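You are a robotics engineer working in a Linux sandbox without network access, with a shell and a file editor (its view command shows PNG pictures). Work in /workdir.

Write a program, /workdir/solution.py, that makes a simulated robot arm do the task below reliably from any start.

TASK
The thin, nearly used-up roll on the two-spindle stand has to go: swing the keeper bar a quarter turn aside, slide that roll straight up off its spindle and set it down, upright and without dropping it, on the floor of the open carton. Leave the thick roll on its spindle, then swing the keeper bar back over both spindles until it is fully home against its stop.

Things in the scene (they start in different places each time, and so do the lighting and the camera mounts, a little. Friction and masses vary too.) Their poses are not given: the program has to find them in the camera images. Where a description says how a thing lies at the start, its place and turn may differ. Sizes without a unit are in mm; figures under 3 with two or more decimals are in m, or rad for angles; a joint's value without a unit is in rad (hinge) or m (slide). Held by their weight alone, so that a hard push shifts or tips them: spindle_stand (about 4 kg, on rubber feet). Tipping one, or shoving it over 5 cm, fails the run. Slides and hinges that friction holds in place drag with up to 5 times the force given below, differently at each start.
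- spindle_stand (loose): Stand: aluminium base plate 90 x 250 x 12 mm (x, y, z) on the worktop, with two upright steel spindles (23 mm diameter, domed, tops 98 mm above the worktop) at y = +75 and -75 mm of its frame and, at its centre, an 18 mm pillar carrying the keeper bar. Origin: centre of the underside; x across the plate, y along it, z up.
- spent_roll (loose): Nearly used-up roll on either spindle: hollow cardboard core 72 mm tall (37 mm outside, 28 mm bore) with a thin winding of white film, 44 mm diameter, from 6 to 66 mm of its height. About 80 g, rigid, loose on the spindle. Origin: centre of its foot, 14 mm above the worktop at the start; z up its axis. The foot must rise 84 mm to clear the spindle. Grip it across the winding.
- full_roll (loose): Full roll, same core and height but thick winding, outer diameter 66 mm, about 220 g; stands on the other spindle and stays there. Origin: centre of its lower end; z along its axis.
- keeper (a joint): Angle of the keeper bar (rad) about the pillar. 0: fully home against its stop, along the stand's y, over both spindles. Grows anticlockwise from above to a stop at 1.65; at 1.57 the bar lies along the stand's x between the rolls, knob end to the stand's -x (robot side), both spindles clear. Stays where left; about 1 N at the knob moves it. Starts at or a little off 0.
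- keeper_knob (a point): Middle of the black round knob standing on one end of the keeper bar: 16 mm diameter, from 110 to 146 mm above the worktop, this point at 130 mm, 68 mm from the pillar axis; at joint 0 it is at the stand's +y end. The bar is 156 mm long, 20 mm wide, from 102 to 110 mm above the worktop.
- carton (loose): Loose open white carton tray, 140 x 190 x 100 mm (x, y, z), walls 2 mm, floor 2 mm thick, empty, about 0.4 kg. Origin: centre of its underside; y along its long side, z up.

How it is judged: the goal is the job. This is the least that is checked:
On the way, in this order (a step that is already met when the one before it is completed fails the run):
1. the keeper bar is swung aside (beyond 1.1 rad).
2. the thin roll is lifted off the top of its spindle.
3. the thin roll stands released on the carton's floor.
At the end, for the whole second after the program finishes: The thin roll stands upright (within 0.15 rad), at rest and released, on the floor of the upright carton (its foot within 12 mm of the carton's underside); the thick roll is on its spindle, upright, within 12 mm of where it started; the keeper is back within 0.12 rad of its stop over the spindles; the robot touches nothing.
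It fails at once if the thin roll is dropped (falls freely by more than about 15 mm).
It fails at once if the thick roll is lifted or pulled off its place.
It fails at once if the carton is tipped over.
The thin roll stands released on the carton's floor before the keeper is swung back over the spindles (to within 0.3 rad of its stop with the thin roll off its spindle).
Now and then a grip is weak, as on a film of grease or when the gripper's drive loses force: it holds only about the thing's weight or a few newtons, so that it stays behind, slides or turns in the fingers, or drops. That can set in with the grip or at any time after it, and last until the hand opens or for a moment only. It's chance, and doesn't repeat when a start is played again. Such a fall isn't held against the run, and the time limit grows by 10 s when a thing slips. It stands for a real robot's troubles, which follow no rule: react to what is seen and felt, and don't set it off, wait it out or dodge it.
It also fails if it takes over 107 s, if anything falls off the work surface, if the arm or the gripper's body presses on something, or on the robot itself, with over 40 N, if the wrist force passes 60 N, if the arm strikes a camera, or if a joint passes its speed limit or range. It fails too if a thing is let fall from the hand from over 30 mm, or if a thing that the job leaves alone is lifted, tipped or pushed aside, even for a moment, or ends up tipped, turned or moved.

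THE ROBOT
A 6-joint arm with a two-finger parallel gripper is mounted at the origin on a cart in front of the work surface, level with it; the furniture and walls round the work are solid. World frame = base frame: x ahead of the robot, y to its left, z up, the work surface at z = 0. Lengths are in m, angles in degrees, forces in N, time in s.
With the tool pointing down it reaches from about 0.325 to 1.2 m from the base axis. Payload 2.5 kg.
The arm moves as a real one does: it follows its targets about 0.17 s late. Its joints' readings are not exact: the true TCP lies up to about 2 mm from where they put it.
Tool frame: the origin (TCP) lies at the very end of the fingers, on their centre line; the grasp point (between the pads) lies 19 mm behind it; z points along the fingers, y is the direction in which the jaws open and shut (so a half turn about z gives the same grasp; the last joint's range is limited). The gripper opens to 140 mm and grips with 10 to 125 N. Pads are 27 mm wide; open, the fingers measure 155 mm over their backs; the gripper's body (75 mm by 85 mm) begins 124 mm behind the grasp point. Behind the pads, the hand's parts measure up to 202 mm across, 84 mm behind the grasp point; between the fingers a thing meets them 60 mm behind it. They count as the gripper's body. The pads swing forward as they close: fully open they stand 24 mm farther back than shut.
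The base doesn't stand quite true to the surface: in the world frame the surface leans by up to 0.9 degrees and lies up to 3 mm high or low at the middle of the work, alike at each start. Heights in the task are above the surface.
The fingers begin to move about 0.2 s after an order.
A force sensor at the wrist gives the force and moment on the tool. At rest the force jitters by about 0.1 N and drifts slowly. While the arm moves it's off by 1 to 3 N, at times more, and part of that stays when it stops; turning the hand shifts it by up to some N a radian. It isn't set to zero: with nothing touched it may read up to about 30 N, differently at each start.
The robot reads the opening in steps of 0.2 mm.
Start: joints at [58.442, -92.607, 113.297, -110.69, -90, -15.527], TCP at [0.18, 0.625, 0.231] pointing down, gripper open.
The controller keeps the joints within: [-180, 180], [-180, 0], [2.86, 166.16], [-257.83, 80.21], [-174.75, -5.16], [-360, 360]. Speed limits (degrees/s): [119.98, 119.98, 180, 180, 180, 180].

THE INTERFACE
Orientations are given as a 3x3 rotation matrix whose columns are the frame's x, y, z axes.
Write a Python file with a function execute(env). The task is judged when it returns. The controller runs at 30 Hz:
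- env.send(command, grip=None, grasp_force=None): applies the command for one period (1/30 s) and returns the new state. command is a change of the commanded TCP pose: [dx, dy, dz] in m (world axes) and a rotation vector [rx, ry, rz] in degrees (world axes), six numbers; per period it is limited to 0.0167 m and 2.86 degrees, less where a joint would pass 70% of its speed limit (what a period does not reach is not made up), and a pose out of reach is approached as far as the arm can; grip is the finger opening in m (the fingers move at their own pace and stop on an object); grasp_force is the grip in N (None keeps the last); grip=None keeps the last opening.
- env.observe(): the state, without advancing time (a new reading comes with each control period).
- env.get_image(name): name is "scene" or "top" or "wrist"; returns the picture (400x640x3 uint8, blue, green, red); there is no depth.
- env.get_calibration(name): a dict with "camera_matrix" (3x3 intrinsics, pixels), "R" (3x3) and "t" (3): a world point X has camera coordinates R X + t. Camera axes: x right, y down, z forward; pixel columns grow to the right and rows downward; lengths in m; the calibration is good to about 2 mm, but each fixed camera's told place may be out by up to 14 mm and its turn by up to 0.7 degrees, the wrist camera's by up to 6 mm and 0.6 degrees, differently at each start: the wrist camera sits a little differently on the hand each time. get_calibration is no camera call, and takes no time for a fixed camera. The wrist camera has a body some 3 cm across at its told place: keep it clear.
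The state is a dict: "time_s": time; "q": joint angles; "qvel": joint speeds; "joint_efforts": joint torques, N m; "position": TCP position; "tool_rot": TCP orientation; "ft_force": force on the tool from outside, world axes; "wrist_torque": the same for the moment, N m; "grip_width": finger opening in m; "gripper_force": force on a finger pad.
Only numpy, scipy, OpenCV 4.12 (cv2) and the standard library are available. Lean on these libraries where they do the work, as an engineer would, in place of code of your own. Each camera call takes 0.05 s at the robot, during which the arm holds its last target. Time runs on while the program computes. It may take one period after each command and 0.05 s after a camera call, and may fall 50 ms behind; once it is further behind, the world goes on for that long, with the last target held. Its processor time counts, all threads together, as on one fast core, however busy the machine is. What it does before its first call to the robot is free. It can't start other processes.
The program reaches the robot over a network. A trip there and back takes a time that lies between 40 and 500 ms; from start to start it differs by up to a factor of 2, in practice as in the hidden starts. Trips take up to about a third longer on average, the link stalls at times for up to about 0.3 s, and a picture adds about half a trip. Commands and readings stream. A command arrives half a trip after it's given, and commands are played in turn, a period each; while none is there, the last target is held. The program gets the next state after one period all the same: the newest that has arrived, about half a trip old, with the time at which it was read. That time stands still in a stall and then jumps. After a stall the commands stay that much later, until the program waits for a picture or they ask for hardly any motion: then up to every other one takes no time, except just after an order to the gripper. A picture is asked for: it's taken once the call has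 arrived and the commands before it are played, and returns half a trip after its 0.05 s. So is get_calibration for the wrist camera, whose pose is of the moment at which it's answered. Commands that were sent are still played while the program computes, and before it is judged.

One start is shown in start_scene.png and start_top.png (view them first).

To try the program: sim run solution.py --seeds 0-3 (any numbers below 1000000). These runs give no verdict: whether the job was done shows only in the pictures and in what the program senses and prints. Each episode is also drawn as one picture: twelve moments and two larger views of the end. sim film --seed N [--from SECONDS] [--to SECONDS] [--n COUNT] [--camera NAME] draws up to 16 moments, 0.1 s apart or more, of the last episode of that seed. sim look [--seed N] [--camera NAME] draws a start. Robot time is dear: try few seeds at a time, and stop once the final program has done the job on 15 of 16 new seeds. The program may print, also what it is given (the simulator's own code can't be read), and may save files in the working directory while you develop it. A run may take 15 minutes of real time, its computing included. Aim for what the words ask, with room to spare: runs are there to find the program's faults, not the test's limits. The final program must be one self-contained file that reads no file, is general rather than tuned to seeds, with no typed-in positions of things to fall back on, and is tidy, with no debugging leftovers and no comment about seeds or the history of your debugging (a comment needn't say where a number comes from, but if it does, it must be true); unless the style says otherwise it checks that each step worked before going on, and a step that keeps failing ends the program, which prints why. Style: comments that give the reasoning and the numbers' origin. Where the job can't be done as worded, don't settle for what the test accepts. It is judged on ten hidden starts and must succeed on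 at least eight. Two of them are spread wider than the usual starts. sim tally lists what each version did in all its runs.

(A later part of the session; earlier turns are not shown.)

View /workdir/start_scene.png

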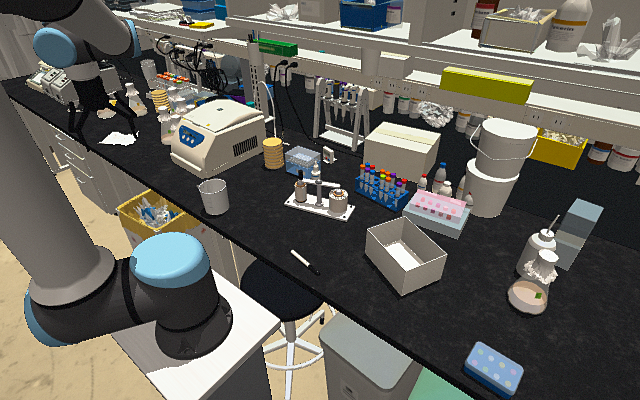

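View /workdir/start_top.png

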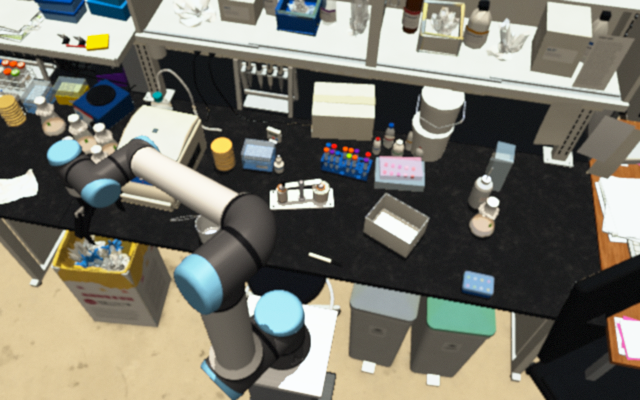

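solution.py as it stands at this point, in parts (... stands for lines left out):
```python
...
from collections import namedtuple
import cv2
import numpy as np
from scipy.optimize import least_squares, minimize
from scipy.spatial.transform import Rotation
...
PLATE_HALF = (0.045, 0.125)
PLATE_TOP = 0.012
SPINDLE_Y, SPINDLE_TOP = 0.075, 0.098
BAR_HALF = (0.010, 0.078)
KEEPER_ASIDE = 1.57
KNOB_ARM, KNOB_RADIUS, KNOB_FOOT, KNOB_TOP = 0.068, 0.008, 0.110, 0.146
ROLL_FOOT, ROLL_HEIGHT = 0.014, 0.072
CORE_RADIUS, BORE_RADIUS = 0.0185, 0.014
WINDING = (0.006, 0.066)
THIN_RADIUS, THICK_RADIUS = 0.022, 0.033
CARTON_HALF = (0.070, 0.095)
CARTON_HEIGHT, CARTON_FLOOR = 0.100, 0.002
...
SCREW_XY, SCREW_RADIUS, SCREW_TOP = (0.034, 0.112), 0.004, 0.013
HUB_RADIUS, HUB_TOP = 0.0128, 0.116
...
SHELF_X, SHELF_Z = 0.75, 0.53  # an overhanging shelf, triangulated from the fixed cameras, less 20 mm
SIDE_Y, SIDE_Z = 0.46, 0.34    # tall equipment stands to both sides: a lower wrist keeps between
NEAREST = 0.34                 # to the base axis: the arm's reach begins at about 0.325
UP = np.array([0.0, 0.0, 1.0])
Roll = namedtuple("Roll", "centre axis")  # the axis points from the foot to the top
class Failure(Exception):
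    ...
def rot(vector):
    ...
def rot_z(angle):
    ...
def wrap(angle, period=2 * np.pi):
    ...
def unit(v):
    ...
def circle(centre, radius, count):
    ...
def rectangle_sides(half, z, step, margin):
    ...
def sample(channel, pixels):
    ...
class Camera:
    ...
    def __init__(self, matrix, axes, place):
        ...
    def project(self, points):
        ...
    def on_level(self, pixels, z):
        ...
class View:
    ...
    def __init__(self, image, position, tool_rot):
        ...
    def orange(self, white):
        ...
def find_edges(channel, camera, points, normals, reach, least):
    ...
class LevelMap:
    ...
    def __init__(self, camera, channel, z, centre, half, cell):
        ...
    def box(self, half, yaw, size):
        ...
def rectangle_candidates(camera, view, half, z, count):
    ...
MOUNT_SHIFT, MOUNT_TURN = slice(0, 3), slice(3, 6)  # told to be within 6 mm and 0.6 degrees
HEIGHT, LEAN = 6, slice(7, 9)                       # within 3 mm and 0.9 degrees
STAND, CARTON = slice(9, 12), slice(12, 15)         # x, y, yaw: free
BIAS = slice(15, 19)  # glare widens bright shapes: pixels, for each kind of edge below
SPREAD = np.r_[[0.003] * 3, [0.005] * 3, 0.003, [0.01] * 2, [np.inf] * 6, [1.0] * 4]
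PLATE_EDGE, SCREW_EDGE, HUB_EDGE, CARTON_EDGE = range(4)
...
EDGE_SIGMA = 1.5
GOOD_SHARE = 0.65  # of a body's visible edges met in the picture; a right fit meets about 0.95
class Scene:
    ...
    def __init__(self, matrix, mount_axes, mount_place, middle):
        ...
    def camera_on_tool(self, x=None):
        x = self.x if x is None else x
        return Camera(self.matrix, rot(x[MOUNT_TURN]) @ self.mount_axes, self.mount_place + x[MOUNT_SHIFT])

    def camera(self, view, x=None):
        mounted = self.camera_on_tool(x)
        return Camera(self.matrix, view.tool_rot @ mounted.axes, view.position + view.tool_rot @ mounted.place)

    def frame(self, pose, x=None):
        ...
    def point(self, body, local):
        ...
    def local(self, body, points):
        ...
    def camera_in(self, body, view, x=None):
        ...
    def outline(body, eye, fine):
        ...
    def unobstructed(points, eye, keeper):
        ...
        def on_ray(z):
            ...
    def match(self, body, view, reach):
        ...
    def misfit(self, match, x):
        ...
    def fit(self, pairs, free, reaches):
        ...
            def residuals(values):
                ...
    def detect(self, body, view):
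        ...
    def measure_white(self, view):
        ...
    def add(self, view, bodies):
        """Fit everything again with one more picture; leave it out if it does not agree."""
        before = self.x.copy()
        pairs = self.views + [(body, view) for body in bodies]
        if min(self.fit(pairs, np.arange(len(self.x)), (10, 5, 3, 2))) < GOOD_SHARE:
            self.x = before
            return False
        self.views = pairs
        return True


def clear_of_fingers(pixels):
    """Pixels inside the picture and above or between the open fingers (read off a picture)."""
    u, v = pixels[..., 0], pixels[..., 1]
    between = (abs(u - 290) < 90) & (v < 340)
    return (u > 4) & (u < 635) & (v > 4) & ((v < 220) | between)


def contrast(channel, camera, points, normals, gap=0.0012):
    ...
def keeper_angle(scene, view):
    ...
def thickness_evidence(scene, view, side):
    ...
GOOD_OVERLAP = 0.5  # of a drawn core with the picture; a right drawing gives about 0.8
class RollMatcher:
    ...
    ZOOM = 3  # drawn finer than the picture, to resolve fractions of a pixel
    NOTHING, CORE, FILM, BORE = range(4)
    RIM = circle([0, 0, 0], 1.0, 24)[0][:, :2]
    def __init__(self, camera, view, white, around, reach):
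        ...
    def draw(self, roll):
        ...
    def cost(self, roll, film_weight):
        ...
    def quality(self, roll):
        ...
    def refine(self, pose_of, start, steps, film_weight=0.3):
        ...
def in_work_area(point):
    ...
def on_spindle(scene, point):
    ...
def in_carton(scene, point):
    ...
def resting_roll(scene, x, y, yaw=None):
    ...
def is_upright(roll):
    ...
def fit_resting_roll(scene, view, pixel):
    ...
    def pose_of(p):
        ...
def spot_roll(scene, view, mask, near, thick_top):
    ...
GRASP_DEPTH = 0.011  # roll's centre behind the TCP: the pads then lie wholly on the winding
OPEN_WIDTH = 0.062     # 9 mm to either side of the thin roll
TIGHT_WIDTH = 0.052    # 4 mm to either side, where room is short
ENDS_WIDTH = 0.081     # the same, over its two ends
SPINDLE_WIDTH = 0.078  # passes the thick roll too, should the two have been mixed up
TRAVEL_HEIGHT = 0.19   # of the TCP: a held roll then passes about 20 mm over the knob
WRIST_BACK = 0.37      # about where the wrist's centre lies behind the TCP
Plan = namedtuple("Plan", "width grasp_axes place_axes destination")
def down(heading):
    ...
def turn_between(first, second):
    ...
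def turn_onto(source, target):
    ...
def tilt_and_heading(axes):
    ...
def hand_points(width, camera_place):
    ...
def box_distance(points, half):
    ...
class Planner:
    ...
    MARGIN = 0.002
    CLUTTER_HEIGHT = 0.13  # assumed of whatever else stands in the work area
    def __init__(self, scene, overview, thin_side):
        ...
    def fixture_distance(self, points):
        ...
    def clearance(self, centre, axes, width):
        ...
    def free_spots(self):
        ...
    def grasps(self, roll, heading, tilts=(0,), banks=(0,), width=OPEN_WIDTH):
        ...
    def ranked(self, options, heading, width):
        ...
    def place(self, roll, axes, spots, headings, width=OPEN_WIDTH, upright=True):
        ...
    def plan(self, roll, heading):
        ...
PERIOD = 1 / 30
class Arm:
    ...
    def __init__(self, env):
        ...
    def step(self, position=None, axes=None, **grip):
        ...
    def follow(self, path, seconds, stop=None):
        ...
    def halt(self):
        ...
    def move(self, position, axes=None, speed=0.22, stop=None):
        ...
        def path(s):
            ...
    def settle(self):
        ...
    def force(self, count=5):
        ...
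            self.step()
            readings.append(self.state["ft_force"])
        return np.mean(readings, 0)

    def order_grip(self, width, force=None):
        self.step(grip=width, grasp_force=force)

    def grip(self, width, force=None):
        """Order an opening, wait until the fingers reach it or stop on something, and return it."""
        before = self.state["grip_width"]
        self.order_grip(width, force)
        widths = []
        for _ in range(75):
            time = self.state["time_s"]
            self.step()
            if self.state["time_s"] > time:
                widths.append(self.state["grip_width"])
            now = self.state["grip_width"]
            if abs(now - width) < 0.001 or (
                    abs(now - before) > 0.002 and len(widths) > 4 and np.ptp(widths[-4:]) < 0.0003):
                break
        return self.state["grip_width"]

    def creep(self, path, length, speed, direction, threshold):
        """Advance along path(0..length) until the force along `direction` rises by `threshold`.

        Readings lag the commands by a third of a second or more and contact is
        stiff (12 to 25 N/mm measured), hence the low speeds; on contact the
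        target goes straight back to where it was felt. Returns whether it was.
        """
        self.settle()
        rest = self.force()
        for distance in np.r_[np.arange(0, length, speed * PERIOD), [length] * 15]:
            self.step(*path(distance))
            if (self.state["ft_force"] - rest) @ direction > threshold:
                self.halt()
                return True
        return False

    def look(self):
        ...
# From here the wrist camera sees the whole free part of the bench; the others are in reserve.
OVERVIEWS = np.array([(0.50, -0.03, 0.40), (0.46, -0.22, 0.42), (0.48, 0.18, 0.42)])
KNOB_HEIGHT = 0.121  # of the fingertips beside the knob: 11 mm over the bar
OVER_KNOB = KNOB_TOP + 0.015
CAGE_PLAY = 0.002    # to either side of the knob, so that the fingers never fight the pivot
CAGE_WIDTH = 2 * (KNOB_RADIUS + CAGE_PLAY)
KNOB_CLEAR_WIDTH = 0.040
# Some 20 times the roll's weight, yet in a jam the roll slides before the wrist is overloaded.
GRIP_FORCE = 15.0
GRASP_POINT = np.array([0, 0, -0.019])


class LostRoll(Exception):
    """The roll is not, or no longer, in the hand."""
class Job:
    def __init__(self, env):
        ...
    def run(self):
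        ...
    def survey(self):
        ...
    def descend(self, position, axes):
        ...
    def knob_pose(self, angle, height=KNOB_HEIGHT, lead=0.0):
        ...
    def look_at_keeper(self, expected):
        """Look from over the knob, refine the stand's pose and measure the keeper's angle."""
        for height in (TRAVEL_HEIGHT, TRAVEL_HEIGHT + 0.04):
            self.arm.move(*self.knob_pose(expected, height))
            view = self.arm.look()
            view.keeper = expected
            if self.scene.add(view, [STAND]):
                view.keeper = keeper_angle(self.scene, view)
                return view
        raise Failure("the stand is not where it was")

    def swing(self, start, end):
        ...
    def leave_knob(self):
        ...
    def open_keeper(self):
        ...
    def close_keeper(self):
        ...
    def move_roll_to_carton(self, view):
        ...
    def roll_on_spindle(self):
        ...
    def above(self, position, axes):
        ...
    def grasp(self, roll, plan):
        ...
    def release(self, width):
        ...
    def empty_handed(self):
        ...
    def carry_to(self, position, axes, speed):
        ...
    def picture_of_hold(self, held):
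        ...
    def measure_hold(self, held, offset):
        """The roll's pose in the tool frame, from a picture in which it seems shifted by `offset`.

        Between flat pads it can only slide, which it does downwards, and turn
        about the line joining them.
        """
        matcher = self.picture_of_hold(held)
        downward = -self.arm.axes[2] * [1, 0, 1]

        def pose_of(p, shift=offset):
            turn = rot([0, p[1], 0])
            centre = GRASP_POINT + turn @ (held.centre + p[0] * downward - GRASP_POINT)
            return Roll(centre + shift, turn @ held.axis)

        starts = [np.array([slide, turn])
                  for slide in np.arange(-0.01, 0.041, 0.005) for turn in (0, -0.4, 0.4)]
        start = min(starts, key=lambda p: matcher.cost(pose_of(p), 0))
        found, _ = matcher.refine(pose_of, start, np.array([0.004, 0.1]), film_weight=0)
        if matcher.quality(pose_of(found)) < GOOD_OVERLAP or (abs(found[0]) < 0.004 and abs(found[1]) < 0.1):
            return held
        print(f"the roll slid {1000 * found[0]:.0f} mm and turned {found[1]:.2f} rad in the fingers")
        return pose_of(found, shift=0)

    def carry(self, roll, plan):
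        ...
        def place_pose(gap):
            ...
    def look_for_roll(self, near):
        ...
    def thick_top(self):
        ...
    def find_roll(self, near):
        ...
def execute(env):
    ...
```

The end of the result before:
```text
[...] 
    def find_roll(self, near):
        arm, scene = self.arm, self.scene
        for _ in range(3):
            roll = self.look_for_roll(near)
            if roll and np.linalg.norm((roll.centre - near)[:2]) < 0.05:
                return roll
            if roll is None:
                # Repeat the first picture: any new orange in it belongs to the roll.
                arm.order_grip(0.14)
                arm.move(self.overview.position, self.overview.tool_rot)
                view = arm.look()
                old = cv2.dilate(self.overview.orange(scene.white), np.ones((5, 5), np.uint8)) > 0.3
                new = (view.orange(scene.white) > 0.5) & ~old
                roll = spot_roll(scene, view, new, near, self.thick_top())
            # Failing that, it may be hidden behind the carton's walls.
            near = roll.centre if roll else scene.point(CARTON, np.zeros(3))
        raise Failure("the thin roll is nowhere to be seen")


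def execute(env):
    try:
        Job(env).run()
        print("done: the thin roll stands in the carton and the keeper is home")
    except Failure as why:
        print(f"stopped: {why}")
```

```bash
cd /workdir; python3 - <<'E'
def rep(s,a,b):
    assert s.count(a)==1,a
    return s.replace(a,b)
s=open('part1.py').read()
s=rep(s,'''        self.views = pairs
        return True
''','''        self.views = pairs
        return True

    def relocate(self, body, view):
        """Find a body that has been nudged in this picture alone, and forget its earlier ones."""
        before = self.x.copy()
        if self.fit([(body, view)], np.r_[body], (16, 8, 3, 2))[0] < GOOD_SHARE:
            self.x = before
            return False
        self.views = [pair for pair in self.views if pair[0] != body] + [(body, view)]
        return True
''')
s=rep(s,"return Camera(self.matrix, rot(x[MOUNT_TURN]) @ self.mount_axes, self.mount_place + x[MOUNT_SHIFT])","return Camera(self.matrix, rot(x[MOUNT_TURN]) @ self.mount_axes,\n                      self.mount_place + x[MOUNT_SHIFT])")
s=rep(s,"view.tool_rot @ mounted.axes, view","view.tool_rot @ mounted.axes,\n                      view")
open('part1.py','w').write(s)
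s=open('part3.py').read()
s=rep(s,"if self.scene.add(view, [STAND]):","if self.scene.add(view, [STAND]) or self.scene.relocate(STAND, view):")
s=rep(s,"# Some 20 times the roll's weight, yet in a jam the roll slides before the wrist is overloaded.","# Some 20 times the roll's weight, yet low, so that a jammed roll slides rather than loads the wrist.")
s=rep(s,"by a third of a second or more and","by about a third of a second and")
s=rep(s,'''        if matcher.quality(pose_of(found)) < GOOD_OVERLAP or (abs(found[0]) < 0.004 and abs(found[1]) < 0.1):
''','''        unmoved = abs(found[0]) < 0.004 and abs(found[1]) < 0.1  # changing light alone gives 3 mm
        if unmoved or matcher.quality(pose_of(found)) < GOOD_OVERLAP:
''')
s=rep(s,'''    def grip(self, width, force=None):''','''    def grip(self, width):''')
s=rep(s,"        self.order_grip(width, force)\n","        self.order_grip(width)\n")
open('part3.py','w').write(s)
E
cat part1.py part2.py part3.py > solution.py; wc -l part?.py; grep -n "^def \|^class " solution.py | awk -F'[ (:]' '{print $3}' | sort | uniq -d; cat part2.py
```

```text
  369 part1.py
  388 part2.py
  425 part3.py
 1182 total


def contrast(channel, camera, points, normals, gap=0.0012):
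    """Drop of the channel across model edges."""
    inner, outer = (sample(channel, camera.project(points + s * gap * normals)) for s in (-1, 1))
    return np.nan_to_num(inner - outer)


def keeper_angle(scene, view):
    """Angle at which the edges of the white bar and its black knob best match a picture."""
    camera = scene.camera_in(STAND, view)
    angles = np.arange(-0.1, 1.75, 0.005)
    along = np.c_[-np.sin(angles), np.cos(angles), 0 * angles][:, None]
    side = np.cross(along, UP)
    knob = KNOB_ARM * along
    towards = unit((camera.place - knob) * [1, 1, 0])
    flank = np.cross(towards, UP)
    spots = np.r_[-0.068:-0.019:0.004, 0.020:0.069:0.004][:, None]
    heights = np.linspace(KNOB_FOOT + 0.002, KNOB_TOP - 0.003, 12)[:, None]
    arc = np.linspace(-1.3, 1.3, 12)[:, None]
    radial = np.cos(arc) * towards + np.sin(arc) * flank
    edges = [(knob + KNOB_RADIUS * radial + KNOB_FOOT * UP, -radial)]
    for sign in (-1, 1):
        edges.append((spots * along + sign * BAR_HALF[0] * side + KNOB_FOOT * UP, sign * side))
        edges.append((knob + sign * KNOB_RADIUS * flank + heights * UP, -sign * flank))
    score = sum(contrast(view.grey, camera, *edge).sum(1) for edge in edges)
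    return angles[np.argmax(score)]


def thickness_evidence(scene, view, side):
    """Strength of the edge at a thick winding's rim: about 0.5 on that roll, 0 on the thin one.

    Seen from over the pillar, the lit top meets the darker flank on the pillar's
    side. Ratios of brightness make this the same in shadow.
    """
    camera = scene.camera_in(STAND, view)
    points, normals = circle([0, side * SPINDLE_Y, ROLL_FOOT + WINDING[1]], THICK_RADIUS, 48)
    inner = side * normals[:, 1] < -0.5
    level = np.log(view.grey + 10)
    drops = [contrast(level, camera, points + play * normals, normals)[inner]
             for play in np.linspace(-0.0025, 0.0025, 11)]  # the roll is loose on its spindle
    return np.median(np.max(drops, 0))


# ---------------------------------------------------------------- the loose roll in pictures
GOOD_OVERLAP = 0.5  # of a drawn core with the picture; a right drawing gives about 0.8


class RollMatcher:
    """Compares drawings of the thin roll with a window of a picture."""

    ZOOM = 3  # drawn finer than the picture, to resolve fractions of a pixel
    NOTHING, CORE, FILM, BORE = range(4)
    RIM = circle([0, 0, 0], 1.0, 24)[0][:, :2]

    def __init__(self, camera, view, white, around, reach):
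        self.camera = camera
        half = int(camera.matrix[0, 0] * reach / np.linalg.norm(around - camera.place))
        self.corner = camera.project(around) - half
        size = 2 * half * self.ZOOM
        window = np.c_[np.eye(2) / self.ZOOM, self.corner]
        self.orange, bright = (
            cv2.warpAffine(c, window, (size, size), flags=cv2.INTER_LINEAR | cv2.WARP_INVERSE_MAP)
            for c in (view.orange(white), view.bright))
        self.film = bright * (1 - self.orange)

    def draw(self, roll):
        """Label picture, painted from the far end to the near one."""
        beyond = (self.camera.place - roll.centre) @ roll.axis
        axis = roll.axis * np.copysign(1, beyond)
        first = unit(np.cross(axis, [0.6, 0.7, 0.4]))
        rim = self.RIM @ np.array([first, np.cross(axis, first)])
        end, film = ROLL_HEIGHT / 2, ROLL_HEIGHT / 2 - WINDING[0]
        parts = [(self.CORE, CORE_RADIUS, -end, end), (self.FILM, THIN_RADIUS, -film, film)]
        if abs(beyond) > film:
            parts += [(self.CORE, CORE_RADIUS, film, end), (self.BORE, BORE_RADIUS, end, end)]
        labels = np.zeros(self.orange.shape, np.uint8)
        for label, radius, *heights in parts:
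            points = np.vstack([roll.centre + h * axis + radius * rim for h in heights])
            pixels = (self.camera.project(points) - self.corner) * self.ZOOM * 16
            cv2.fillConvexPoly(labels, cv2.convexHull(pixels.astype(np.int32)), label, shift=4)
        return labels

    def cost(self, roll, film_weight):
        """Pixels that disagree, less a constant. The bore may show core, spindle or floor."""
        labels = self.draw(roll)
        core, film, bore = (labels == k for k in (self.CORE, self.FILM, self.BORE))
        return (np.sum(1 - 2 * self.orange[core]) - np.sum(self.orange[bore])
                + film_weight * np.sum(1 - self.film[film])) / self.ZOOM ** 2

    def quality(self, roll):
        """Overlap (0..1) of the drawn core with the orange in and close to the drawing."""
        labels = self.draw(roll)
        core = labels == self.CORE
        near = cv2.dilate(labels, np.ones((5 * self.ZOOM,) * 2, np.uint8)) > 0
        stray = self.orange[near & ~core & (labels != self.BORE)].sum()
        return self.orange[core].sum() / max(core.sum() + stray, 1)

    def refine(self, pose_of, start, steps, film_weight=0.3):
        """Best parameters for pose_of(parameters) near `start`, and their cost."""
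        simplex = np.vstack([np.zeros(len(steps)), np.eye(len(steps))])
        result = minimize(lambda p: self.cost(pose_of(start + p * steps), film_weight), simplex[0],
                          method="Nelder-Mead",
                          options=dict(initial_simplex=simplex, xatol=0.05, fatol=2, maxfev=70))
        return start + result.x * steps, result.fun


def in_work_area(point):
    """Where the hand may go; the bench has orange things of its own outside it."""
    return point[0] < SHELF_X - 0.03 and abs(point[1]) < SIDE_Y + 0.06 and np.hypot(*point[:2]) > NEAREST


def on_spindle(scene, point):
    x, y, _ = scene.local(STAND, point)
    return np.hypot(x, abs(y) - SPINDLE_Y) < 0.008


def in_carton(scene, point):
    return np.all(abs(scene.local(CARTON, point)[..., :2]) < CARTON_HALF, -1)


def resting_roll(scene, x, y, yaw=None):
    """The roll at rest with its centre over (x, y): upright, or lying along `yaw`."""
    axes, ground = scene.frame(np.array([x, y, yaw or 0.0]))
    support = 0.0
    if on_spindle(scene, ground):
        support = ROLL_FOOT
    elif np.all(abs(scene.local(STAND, ground)[:2]) < PLATE_HALF):
        support = PLATE_TOP
    elif in_carton(scene, ground):
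        support = CARTON_FLOOR
    if yaw is None:
        return Roll(ground + (support + ROLL_HEIGHT / 2) * UP, axes[:, 2])
    return Roll(ground + (support + THIN_RADIUS) * UP, axes[:, 0])


def is_upright(roll):
    return abs(roll.axis[2]) > 0.7


def fit_resting_roll(scene, view, pixel):
    """Explain an orange patch as the top of an upright roll or an end of a lying one."""
    camera = scene.camera(view)
    top, end = (camera.on_level(pixel, scene.x[HEIGHT] + z) for z in (ROLL_HEIGHT, THIN_RADIUS))
    matcher = RollMatcher(camera, view, scene.white, (top + end) / 2, 0.10)

    def pose_of(p):
        return resting_roll(scene, *p)

    fits = [matcher.refine(pose_of, top[:2], np.full(2, 0.004))]
    lying = [np.r_[end[:2] + 0.033 * np.array([np.cos(a), np.sin(a)]), a]
             for a in np.arange(0, 2 * np.pi, np.pi / 12)]
    start = min(lying, key=lambda p: matcher.cost(pose_of(p), 0.3))
    fits.append(matcher.refine(pose_of, start, np.array([0.003, 0.003, 0.12])))
    roll = pose_of(min(fits, key=lambda fit: fit[1])[0])
    return matcher.quality(roll), roll


def spot_roll(scene, view, mask, near, thick_top):
    """The thin roll among the patches of `mask`, nearest to `near` first; None if it is absent."""
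    camera = scene.camera(view)
    _, _, stats, centres = cv2.connectedComponentsWithStats(mask.astype(np.uint8))
    # From part of one end (6 x 37 mm) to the whole top (37 mm across) seen much closer.
    area = stats[1:, cv2.CC_STAT_AREA] * (camera.place[2] / camera.matrix[0, 0]) ** 2
    centres = centres[1:][(area > 60e-6) & (area < 2500e-6)]
    places = camera.on_level(centres, thick_top[2])
    patches = [(np.linalg.norm((place - near)[:2]), tuple(pixel))
               for place, pixel in zip(places, centres)
               if np.linalg.norm(place - thick_top) > 0.025 and in_work_area(place)]
    for _, pixel in sorted(patches)[:4]:
        quality, roll = fit_resting_roll(scene, view, pixel)
        if quality > GOOD_OVERLAP:
            return roll
    return None


# ---------------------------------------------------------------- planning a move of the roll
GRASP_DEPTH = 0.011  # roll's centre behind the TCP: the pads then lie wholly on the winding
OPEN_WIDTH = 0.062     # 9 mm to either side of the thin roll
TIGHT_WIDTH = 0.052    # 4 mm to either side, where room is short
ENDS_WIDTH = 0.081     # the same, over its two ends
SPINDLE_WIDTH = 0.078  # passes the thick roll too, should the two have been mixed up
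TRAVEL_HEIGHT = 0.19   # of the TCP: a held roll then passes about 20 mm over the knob
WRIST_BACK = 0.37      # about where the wrist's centre lies behind the TCP

Plan = namedtuple("Plan", "width grasp_axes place_axes destination")


def down(heading):
    """Tool pointing down, with its x axis (the camera's side) at this heading."""
    return rot_z(heading) @ np.diag([1.0, -1.0, -1.0])


def turn_between(first, second):
    return Rotation.from_matrix(second @ first.T).as_rotvec()


def turn_onto(source, target):
    """Rotation vector of the shortest turn that takes one unit vector to another."""
    pivot = np.cross(source, target)
    sine = np.linalg.norm(pivot)
    return pivot * np.arctan2(sine, source @ target) / max(sine, 1e-12)


def tilt_and_heading(axes):
    """Split a tool orientation into rot(tilt) @ down(heading)."""
    tilt = turn_onto(-UP, axes[:, 2])
    level = rot(-tilt) @ axes[:, 0]
    return tilt, np.arctan2(level[1], level[0])


def hand_points(width, camera_place):
    """Points on the hand and wrist in the tool frame, from sections (z, half x, half y).

    The given sizes put the backs of the pads 8 mm and the knuckles 31 mm outside
    the opening; the outline between and behind them is an estimate.
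    """
    sections = np.array([
        (-0.250, 0.045, 0.045), (-0.170, 0.0375, 0.070), (-0.143, 0.0375, 0.069),
        (-0.142, 0.019, 0.069), (-0.075, 0.019, width / 2 + 0.031),
        (-0.045, 0.0135, width / 2 + 0.012), (-0.003, 0.0135, width / 2 + 0.008)])
    points = [camera_place + 0.025 * np.vstack([np.eye(3), -np.eye(3)])]
    for z in np.arange(-0.003, -0.25, -0.007):
        half_x, half_y = (np.interp(z, sections[:, 0], sections[:, k]) for k in (1, 2))
        # Up to the palm there is nothing between the fingers.
        ys = (-1, 1) if z > -0.075 else np.linspace(-1, 1, 7)
        points.append([(i * half_x, j * half_y, z) for i in (-1, 0, 1) for j in ys])
    points += [circle([0, 0, z], 0.055, 12)[0] for z in np.arange(-0.25, -WRIST_BACK, -0.02)]
    return np.vstack(points)


def box_distance(points, half):
    """Distance from points to a box about the origin, negative inside."""
    beyond = abs(points) - half
    return np.linalg.norm(np.maximum(beyond, 0), axis=-1) + np.minimum(beyond.max(-1), 0)


class Planner:
    """Chooses a grasp and a set-down that keep the hand clear of everything known."""

    MARGIN = 0.002
    CLUTTER_HEIGHT = 0.13  # assumed of whatever else stands in the work area

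    def __init__(self, scene, overview, thin_side):
        self.scene, self.thin_side = scene, thin_side
        self.hands = {width: hand_points(width, scene.mount_place)
                      for width in (OPEN_WIDTH, TIGHT_WIDTH, ENDS_WIDTH)}
        # Whatever is not dark worktop in the first picture, bar the stand and carton, is clutter.
        camera = scene.camera(overview)
        taken = np.maximum(overview.bright, overview.orange(scene.white))
        for body, half, height in ((STAND, PLATE_HALF, KNOB_TOP), (CARTON, CARTON_HALF, CARTON_HEIGHT)):
            corners = [(i * (half[0] + 0.008), j * (half[1] + 0.008), z)
                       for i in (-1, 1) for j in (-1, 1) for z in (0, height)]
            pixels = camera.project(scene.point(body, corners)).astype(np.int32)
            cv2.fillConvexPoly(taken, cv2.convexHull(pixels), 0)
        self.map = LevelMap(camera, taken, scene.x[HEIGHT], camera.place[:2], (0.35, 0.65), 0.004)
        free = self.map.values < 0.5
        # Slim things, such as a pen, lie flat.
        slim = cv2.morphologyEx(free.astype(np.uint8), cv2.MORPH_CLOSE, np.ones((6, 6), np.uint8))
        self.to_clutter, self.to_tall = (
            self.map.cell * cv2.distanceTransform(m.astype(np.uint8), cv2.DIST_L2, 5) for m in (free, slim))
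        self.seen = clear_of_fingers(camera.project(self.map.points))

    def fixture_distance(self, points):
        """Distance from points to the carton's walls and the stand with its keeper aside."""
        p = self.scene.local(CARTON, points)
        walls = np.hypot(box_distance(p[..., :2], np.subtract(CARTON_HALF, 0.001)),
                         np.maximum(p[..., 2] - CARTON_HEIGHT, 0)) - 0.001
        p = self.scene.local(STAND, points)
        boxes = [((0, 0, 0), (*PLATE_HALF, PLATE_TOP)),
                 ((0, 0, 0), (HUB_RADIUS, HUB_RADIUS, HUB_TOP)),
                 ((0, 0, 0.106), (BAR_HALF[1], BAR_HALF[0], 0.004)),
                 ((-KNOB_ARM, 0, 0.128), (KNOB_RADIUS, KNOB_RADIUS, 0.018)),
                 ((0, self.thin_side * SPINDLE_Y, 0), (0.012, 0.012, SPINDLE_TOP)),
                 ((0, -self.thin_side * SPINDLE_Y, 0), (0.038, 0.038, SPINDLE_TOP))]
        return np.min([walls] + [box_distance(p - centre, half) for centre, half in boxes], 0)

    def clearance(self, centre, axes, width):
        """Least room round the open hand on its way straight down to a roll's centre."""
        position = centre + GRASP_DEPTH * axes[:, 2]
        wrist = position - WRIST_BACK * axes[:, 2]
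        # The wrist must stay in reach, with its housing clear of the shelf and the equipment.
        shelf_high = wrist[2] - position[2] + TRAVEL_HEIGHT + 0.1 > SHELF_Z
        if (np.hypot(*wrist[:2]) < NEAREST or wrist[0] > SHELF_X - (0.06 if shelf_high else 0)
                or (wrist[2] < SIDE_Z and abs(wrist[1]) > SIDE_Y)):
            return -1.0
        points = position + self.hands[width] @ axes.T
        points = (points + np.arange(0, 0.12, 0.008)[:, None, None] * UP).reshape(-1, 3)
        points = points[points[:, 2] < KNOB_TOP + 0.03]
        cells = ((points[:, :2] - self.map.corner) / self.map.cell).astype(int)
        i, j = np.clip(cells, 0, np.subtract(self.to_tall.shape, 1)).T
        return min(self.fixture_distance(points).min(),
                   np.maximum(self.to_tall[i, j], points[:, 2] - self.CLUTTER_HEIGHT).min(),
                   np.maximum(self.to_clutter[i, j], points[:, 2] - 0.02).min())

    def free_spots(self):
        """Up to eight roomy places on the worktop, those near the carton first."""
        points = self.map.points
        room = np.minimum(self.to_clutter, self.fixture_distance(points + 0.01 * UP))
        way = np.linalg.norm(points[..., :2] - self.scene.x[CARTON][:2], axis=-1)
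        merit = np.minimum(room, 0.09) - 0.1 * way
        merit[(room < 0.05) | ~self.seen | in_carton(self.scene, points)] = -np.inf
        for _ in range(8):
            if merit.max() == -np.inf:
                return
            spot = points[np.unravel_index(np.argmax(merit), merit.shape)]
            merit[np.linalg.norm(points - spot, axis=-1) < 0.05] = -np.inf
            yield spot[:2]

    def grasps(self, roll, heading, tilts=(0,), banks=(0,), width=OPEN_WIDTH):
        """Free grasps, best first: across the winding or, at ENDS_WIDTH, over the two ends.

        On a lying roll the hand is tilted along the roll and banked about it.
        """
        if is_upright(roll):
            options = [rot(turn_onto(UP, roll.axis)) @ down(h) for h in np.arange(-12, 12) * np.pi / 12]
        else:
            # The hand leans towards the roll's top, so that it is still above once that is up.
            along = np.arctan2(roll.axis[1], roll.axis[0]) + (np.pi / 2 if width == ENDS_WIDTH else 0)
            options = [rot(bank * roll.axis) @ rot(tilt * np.cross(UP, roll.axis)) @ down(along + flip)
                       for tilt in tilts for bank in banks for flip in (0, np.pi)]
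        return [axes for _, axes in self.ranked([(roll, axes) for axes in options], heading, width)]

    def ranked(self, options, heading, width):
        """The free ones among (roll, hand axes): the roomiest first, then the least turn."""
        scored = []
        for roll, axes in options:
            room = self.clearance(roll.centre, axes, width)
            if room > self.MARGIN:
                turn = abs(wrap(tilt_and_heading(axes)[1] - heading))
                scored.append((min(room, 0.015) - 0.002 * turn, roll, axes))
        return [option[1:] for option in sorted(scored, key=lambda option: -option[0])]

    def place(self, roll, axes, spots, headings, width=OPEN_WIDTH, upright=True):
        """Plan to set the roll, grasped with `axes`, down on the first of `spots` that is free."""
        for spot in spots:
            options = []
            for heading in headings:
                if upright:
                    destination = resting_roll(self.scene, *spot)
                    level = rot(turn_onto(roll.axis, UP)) @ axes
                    turn = rot(turn_onto(UP, destination.axis)) @ rot_z(heading - tilt_and_heading(level)[1])
                    options.append((destination, turn @ level))
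                else:
                    destination = resting_roll(self.scene, *spot, heading)
                    # Worth it only where it can then be grasped aslant.
                    if self.grasps(destination, heading, [np.pi / 4]):
                        turn = rot_z(heading - np.arctan2(roll.axis[1], roll.axis[0]))
                        options.append((destination, turn @ axes))
            free = self.ranked(options, tilt_and_heading(axes)[1], width)
            if free:
                destination, place_axes = free[0]
                return Plan(width, axes, place_axes, destination)
        return None

    def plan(self, roll, heading):
        """One move that takes the roll to the carton, or a step nearer to standing there."""
        scene = self.scene
        # In the carton the jaws open along its length, the only way the knuckles have room.
        lengthwise = scene.x[CARTON][2] + np.array([0, np.pi])
        if is_upright(roll):
            if on_spindle(scene, roll.centre):
                # Jaws across the plate, well clear of the bar; the camera towards the pillar.
                grasps = [scene.frame(scene.x[STAND])[0] @ down(-self.thin_side * np.pi / 2)]
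            else:
                grasps = self.grasps(roll, heading)
            return self.place(roll, grasps[0], [scene.x[CARTON][:2]], lengthwise) if grasps else None
        # A lying roll is stood up by a quarter turn of the hand, shared between grasp and set-down.
        # With the hand aslant it fits into the carton only near a long wall.
        by_wall = [scene.point(CARTON, [x, 0, 0])[:2] for x in (-0.036, 0.036)]
        spots, all_round = list(self.free_spots()), np.arange(-4, 4) * np.pi / 4
        aslant = self.grasps(roll, heading, np.radians([55, 45]))
        for places, headings in ((by_wall, lengthwise), (spots, all_round)):
            for axes in aslant:
                plan = self.place(roll, axes, places, headings)
                if plan:
                    return plan
        # No room to grasp it aslant: first lay it somewhere that has.
        # Banked more than 12 degrees across the winding, a fingertip would reach the floor.
        for width, tilts, banks in ((OPEN_WIDTH, [0, -20, 20], [0]),
                                    (TIGHT_WIDTH, [0, -12, 12, -25, 25], np.arange(-12, 13, 4)),
                                    (ENDS_WIDTH, [0], np.arange(-30, 31, 10))):
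            grasps = self.grasps(roll, heading, np.radians(tilts), np.radians(banks), width)
            if grasps:
                return self.place(roll, grasps[0], spots, all_round, width, upright=False)
        return None
```

```bash
cd /workdir; python3 - <<'E'
def rep(s,a,b):
    assert s.count(a)==1,a
    return s.replace(a,b)
s=open('part2.py').read()
s=rep(s,'''def in_work_area(point):
    """Where the hand may go; the bench has orange things of its own outside it."""
    return point[0] < SHELF_X - 0.03 and abs(point[1]) < SIDE_Y + 0.06 and np.hypot(*point[:2]) > NEAREST
''','''def in_work_area(scene, point):
    """Where the hand may go; the bench has orange things of its own outside it."""
    return in_carton(scene, point) or (
        point[0] < SHELF_X - 0.03 and abs(point[1]) < SIDE_Y + 0.06 and np.hypot(*point[:2]) > NEAREST)
''')
s=rep(s,"in_work_area(place)","in_work_area(scene, place)")
s=rep(s,"GRASP_DEPTH = 0.011  #","GRASP_DEPTH = 0.011    #")
s=rep(s,'''        self.to_clutter, self.to_tall = (
            self.map.cell * cv2.distanceTransform(m.astype(np.uint8), cv2.DIST_L2, 5) for m in (free, slim))
''','''        self.to_clutter, self.to_tall = (
            self.map.cell * cv2.distanceTransform(mask.astype(np.uint8), cv2.DIST_L2, 5)
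            for mask in (free, slim))
''')
s=rep(s,'''                    turn = rot(turn_onto(UP, destination.axis)) @ rot_z(heading - tilt_and_heading(level)[1])
                    options.append((destination, turn @ level))
''','''                    turned = rot_z(heading - tilt_and_heading(level)[1]) @ level
                    options.append((destination, rot(turn_onto(UP, destination.axis)) @ turned))
''')
open('part2.py','w').write(s)
E
cat part1.py part2.py part3.py > solution.py; sim run solution.py --seeds 100-107
```

```text
seed 100: ran (54.38 s, 1.15 s of it while the program computed)
  peaks (forces smoothed over 0.04 s; joint_speed as a share of its limit): {'wrist_N': 13.93, 'joint_speed': 0.66}
  printed:
    done: the thin roll stands in the carton and the keeper is home
seed 101: ran (53.67 s, 0.82 s of it while the program computed)
  peaks (forces smoothed over 0.04 s; joint_speed as a share of its limit): {'wrist_N': 13.4, 'joint_speed': 0.66}
  printed:
    done: the thin roll stands in the carton and the keeper is home
seed 102: ran (52.09 s, 0.97 s of it while the program computed)
  peaks (forces smoothed over 0.04 s; joint_speed as a share of its limit): {'wrist_N': 13.88, 'joint_speed': 0.66}
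  printed:
    done: the thin roll stands in the carton and the keeper is home
seed 103: ran (50.38 s, 0.84 s of it while the program computed)
  peaks (forces smoothed over 0.04 s; joint_speed as a share of its limit): {'wrist_N': 11.56, 'joint_speed': 0.6}
  printed:
    done: the thin roll stands in the carton and the keeper is home
seed 104: ran (51.82 s, 0.9 s of it while the program computed)
  peaks (forces smoothed over 0.04 s; joint_speed as a share of its limit): {'wrist_N': 8.97, 'joint_speed': 0.67}
  printed:
    done: the thin roll stands in the carton and the keeper is home
seed 105: ran (55.41 s, 1.02 s of it while the program computed)
  peaks (forces smoothed over 0.04 s; joint_speed as a share of its limit): {'wrist_N': 9.81, 'joint_speed': 0.53}
  printed:
    done: the thin roll stands in the carton and the keeper is home
seed 106: ran (51.7 s, 1.21 s of it while the program computed)
  peaks (forces smoothed over 0.04 s; joint_speed as a share of its limit): {'wrist_N': 12.38, 'joint_speed': 0.64}
  printed:
    done: the thin roll stands in the carton and the keeper is home
seed 107: ran (54.19 s, 1.02 s of it while the program computed)
  peaks (forces smoothed over 0.04 s; joint_speed as a share of its limit): {'wrist_N': 13.72, 'joint_speed': 0.61}
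  printed:
    done: the thin roll stands in the carton and the keeper is home
seed 100 drawn, picture: /workdir/pics/film_34_100.png
seed 101 drawn, picture: /workdir/pics/film_34_101.png
seed 102 drawn, picture: /workdir/pics/film_34_102.png
seed 103 drawn, picture: /workdir/pics/film_34_103.png
seed 104 drawn, picture: /workdir/pics/film_34_104.png
seed 105 drawn, picture: /workdir/pics/film_34_105.png
seed 106 drawn, picture: /workdir/pics/film_34_106.png
seed 107 drawn, picture: /workdir/pics/film_34_107.png
8 run
```

```bash
cd /workdir; sim run solution.py --seeds 108-115; python3 -c "
import cv2,glob,numpy as np
o=[]
for s in range(100,116):
    im=cv2.imread(sorted(glob.glob(f'pics/film_*_{s}.png'))[-1]);b=im[675:]
    t=np.hstack([b[0:280,190:350],cv2.resize(b[130:340,830:1070],(320,280))]);cv2.putText(t,str(s),(3,20),0,.6,(0,255,255),2);o.append(t)
cv2.imwrite('m.png',np.vstack([np.hstack(o[i:i+4]) for i in range(0,16,4)]))"; sim tally
```

View /workdir/m.png

```text
seed 108: ran (54.15 s, 1.08 s of it while the program computed)
  peaks (forces smoothed over 0.04 s; joint_speed as a share of its limit): {'wrist_N': 7.83, 'joint_speed': 0.52}
  printed:
    done: the thin roll stands in the carton and the keeper is home
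seed 109: ran (54.53 s, 1.57 s of it while the program computed)
  peaks (forces smoothed over 0.04 s; joint_speed as a share of its limit): {'wrist_N': 11.36, 'joint_speed': 0.69}
  printed:
    done: the thin roll stands in the carton and the keeper is home
seed 110: ran (53.63 s, 1.05 s of it while the program computed)
  peaks (forces smoothed over 0.04 s; joint_speed as a share of its limit): {'wrist_N': 12.82, 'joint_speed': 0.58}
  printed:
    done: the thin roll stands in the carton and the keeper is home
seed 111: ran (53.23 s, 1.06 s of it while the program computed)
  peaks (forces smoothed over 0.04 s; joint_speed as a share of its limit): {'wrist_N': 8.97, 'joint_speed': 0.57}
  printed:
    done: the thin roll stands in the carton and the keeper is home
seed 112: ran (50.47 s, 1.32 s of it while the program computed)
  peaks (forces smoothed over 0.04 s; joint_speed as a share of its limit): {'wrist_N': 8.2, 'joint_speed': 0.57}
  printed:
    done: the thin roll stands in the carton and the keeper is home
seed 113: ran (51.94 s, 1.31 s of it while the program computed)
  peaks (forces smoothed over 0.04 s; joint_speed as a share of its limit): {'wrist_N': 8.14, 'joint_speed': 0.59}
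  printed:
    done: the thin roll stands in the carton and the keeper is home
seed 114: ran (53.58 s, 1.07 s of it while the program computed)
  peaks (forces smoothed over 0.04 s; joint_speed as a share of its limit): {'wrist_N': 12.76, 'joint_speed': 0.64}
  printed:
    done: the thin roll stands in the carton and the keeper is home
seed 115: ran (51.83 s, 1.2 s of it while the program computed)
  peaks (forces smoothed over 0.04 s; joint_speed as a share of its limit): {'wrist_N': 15.2, 'joint_speed': 0.63}
  printed:
    done: the thin roll stands in the carton and the keeper is home
seed 108 drawn, picture: /workdir/pics/film_42_108.png
seed 109 drawn, picture: /workdir/pics/film_42_109.png
seed 110 drawn, picture: /workdir/pics/film_42_110.png
seed 111 drawn, picture: /workdir/pics/film_42_111.png
seed 112 drawn, picture: /workdir/pics/film_42_112.png
seed 113 drawn, picture: /workdir/pics/film_42_113.png
seed 114 drawn, picture: /workdir/pics/film_42_114.png
seed 115 drawn, picture: /workdir/pics/film_42_115.png
8 run
versions 1-2: 4 runs
version 3, dev.py: 2 runs, on seeds 0-1; peak wrist force 6 N, highest fall 0 mm, largest shift of a thing to be left alone 0 mm
version 4, dev.py: 1 runs, on seeds 0; peak wrist force 33 N, highest fall 0 mm, largest shift of a thing to be left alone 0 mm
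version 5, dev.py: 4 runs, on seeds 1-4; peak wrist force 14 N, highest fall 0 mm, largest shift of a thing to be left alone 0 mm
version 6, dev.py: 8 runs, on seeds 5-12; peak wrist force 14 N, highest fall 0 mm, largest shift of a thing to be left alone 0 mm
version 7, dev.py: 1 runs, on seeds 13; peak wrist force 4 N, highest fall 0 mm, largest shift of a thing to be left alone 0 mm
version 8, dev.py: 1 runs, on seeds 0; peak wrist force 10 N, highest fall 1 mm, largest shift of a thing to be left alone 0 mm
version 9, dev.py: 1 runs, on seeds 2; peak wrist force 13 N, highest fall 1 mm, largest shift of a thing to be left alone 0 mm
version 10, dev.py: 1 runs, on seeds 2; peak wrist force 45 N, highest fall 1 mm, largest shift of a thing to be left alone 0 mm
version 11, dev.py: 1 runs, on seeds 2; peak wrist force 24 N, highest fall 2 mm, largest shift of a thing to be left alone 0 mm
version 12, dev.py: 1 runs, on seeds 5; peak wrist force 70 N, highest fall 0 mm, largest shift of a thing to be left alone 0 mm
version 13, dev.py: 1 runs, on seeds 5; peak wrist force 11 N, highest fall 0 mm, largest shift of a thing to be left alone 0 mm
version 14, solution.py as it stands: 16 runs, on seeds 100-115; peak wrist force 15 N, highest fall 0 mm, largest shift of a thing to be left alone 0 mm
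```

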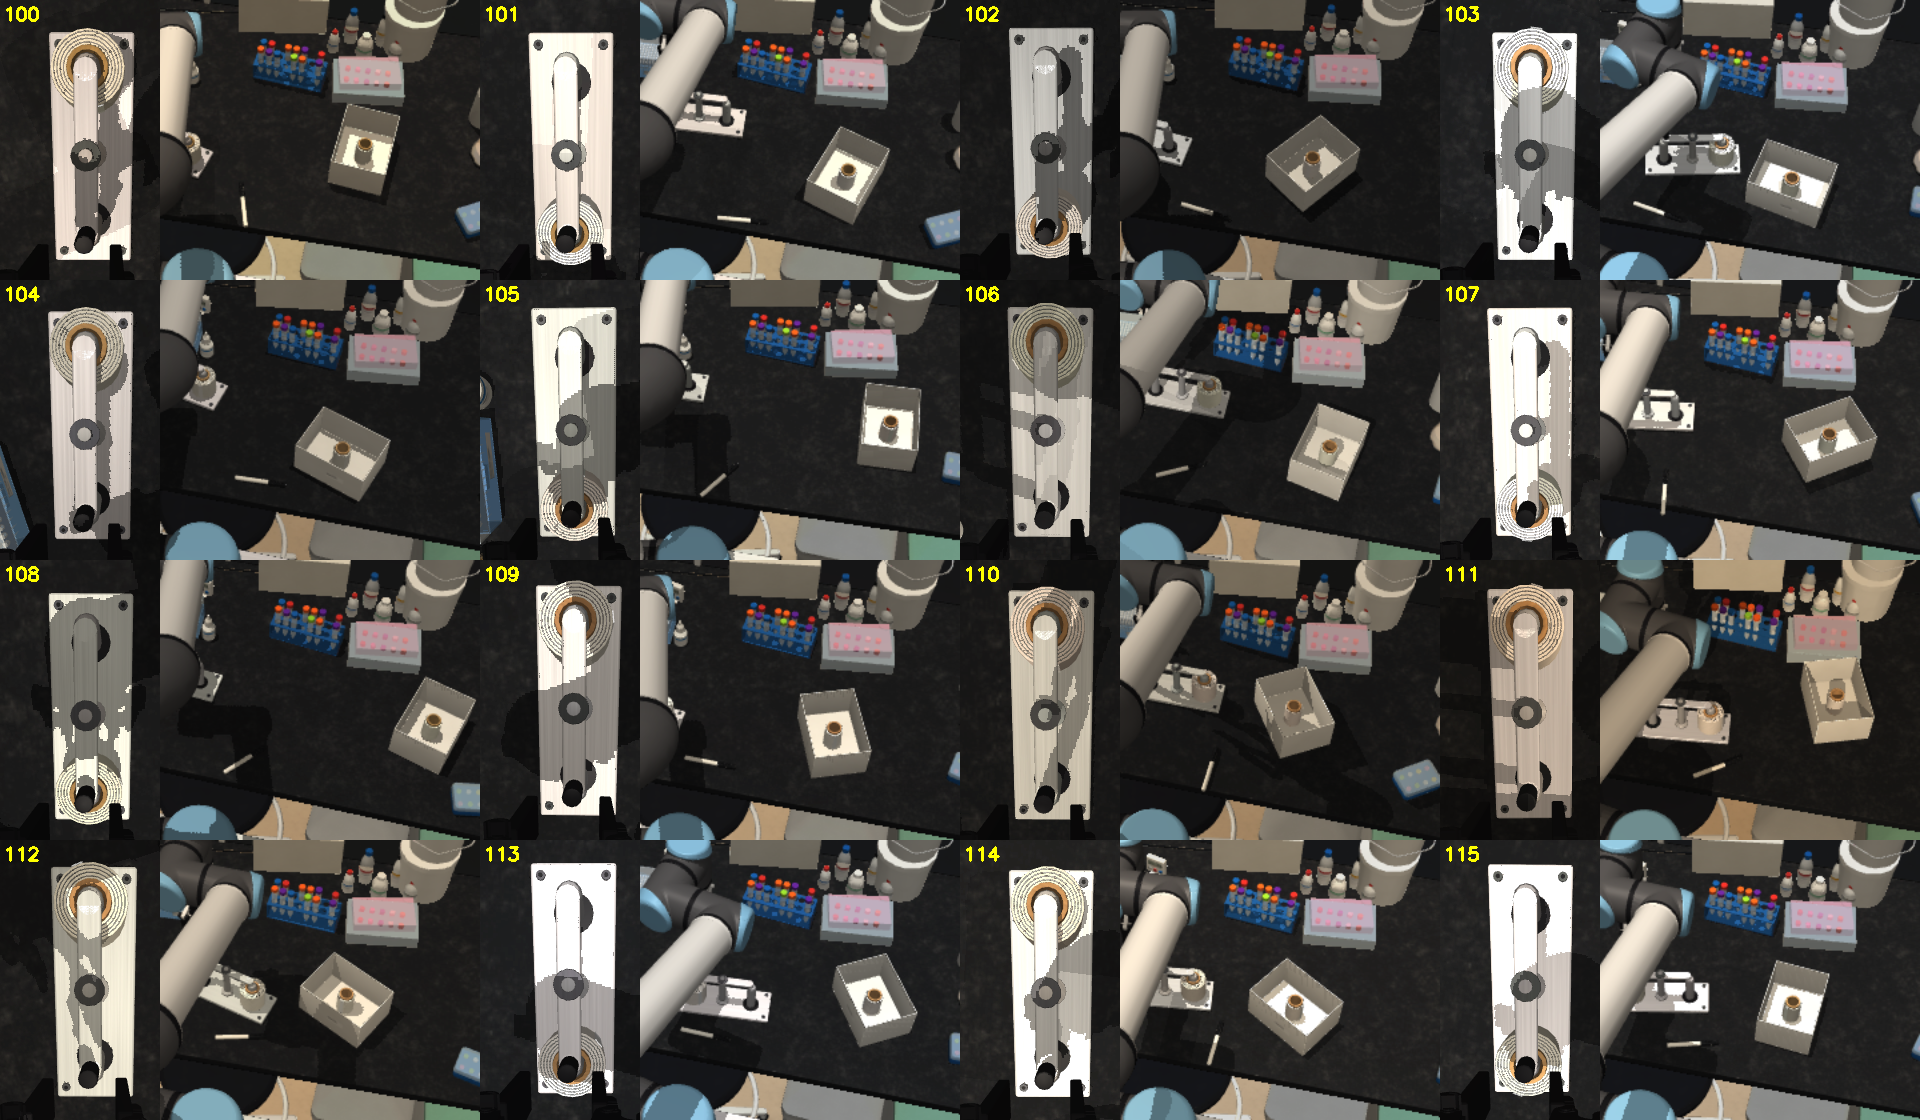

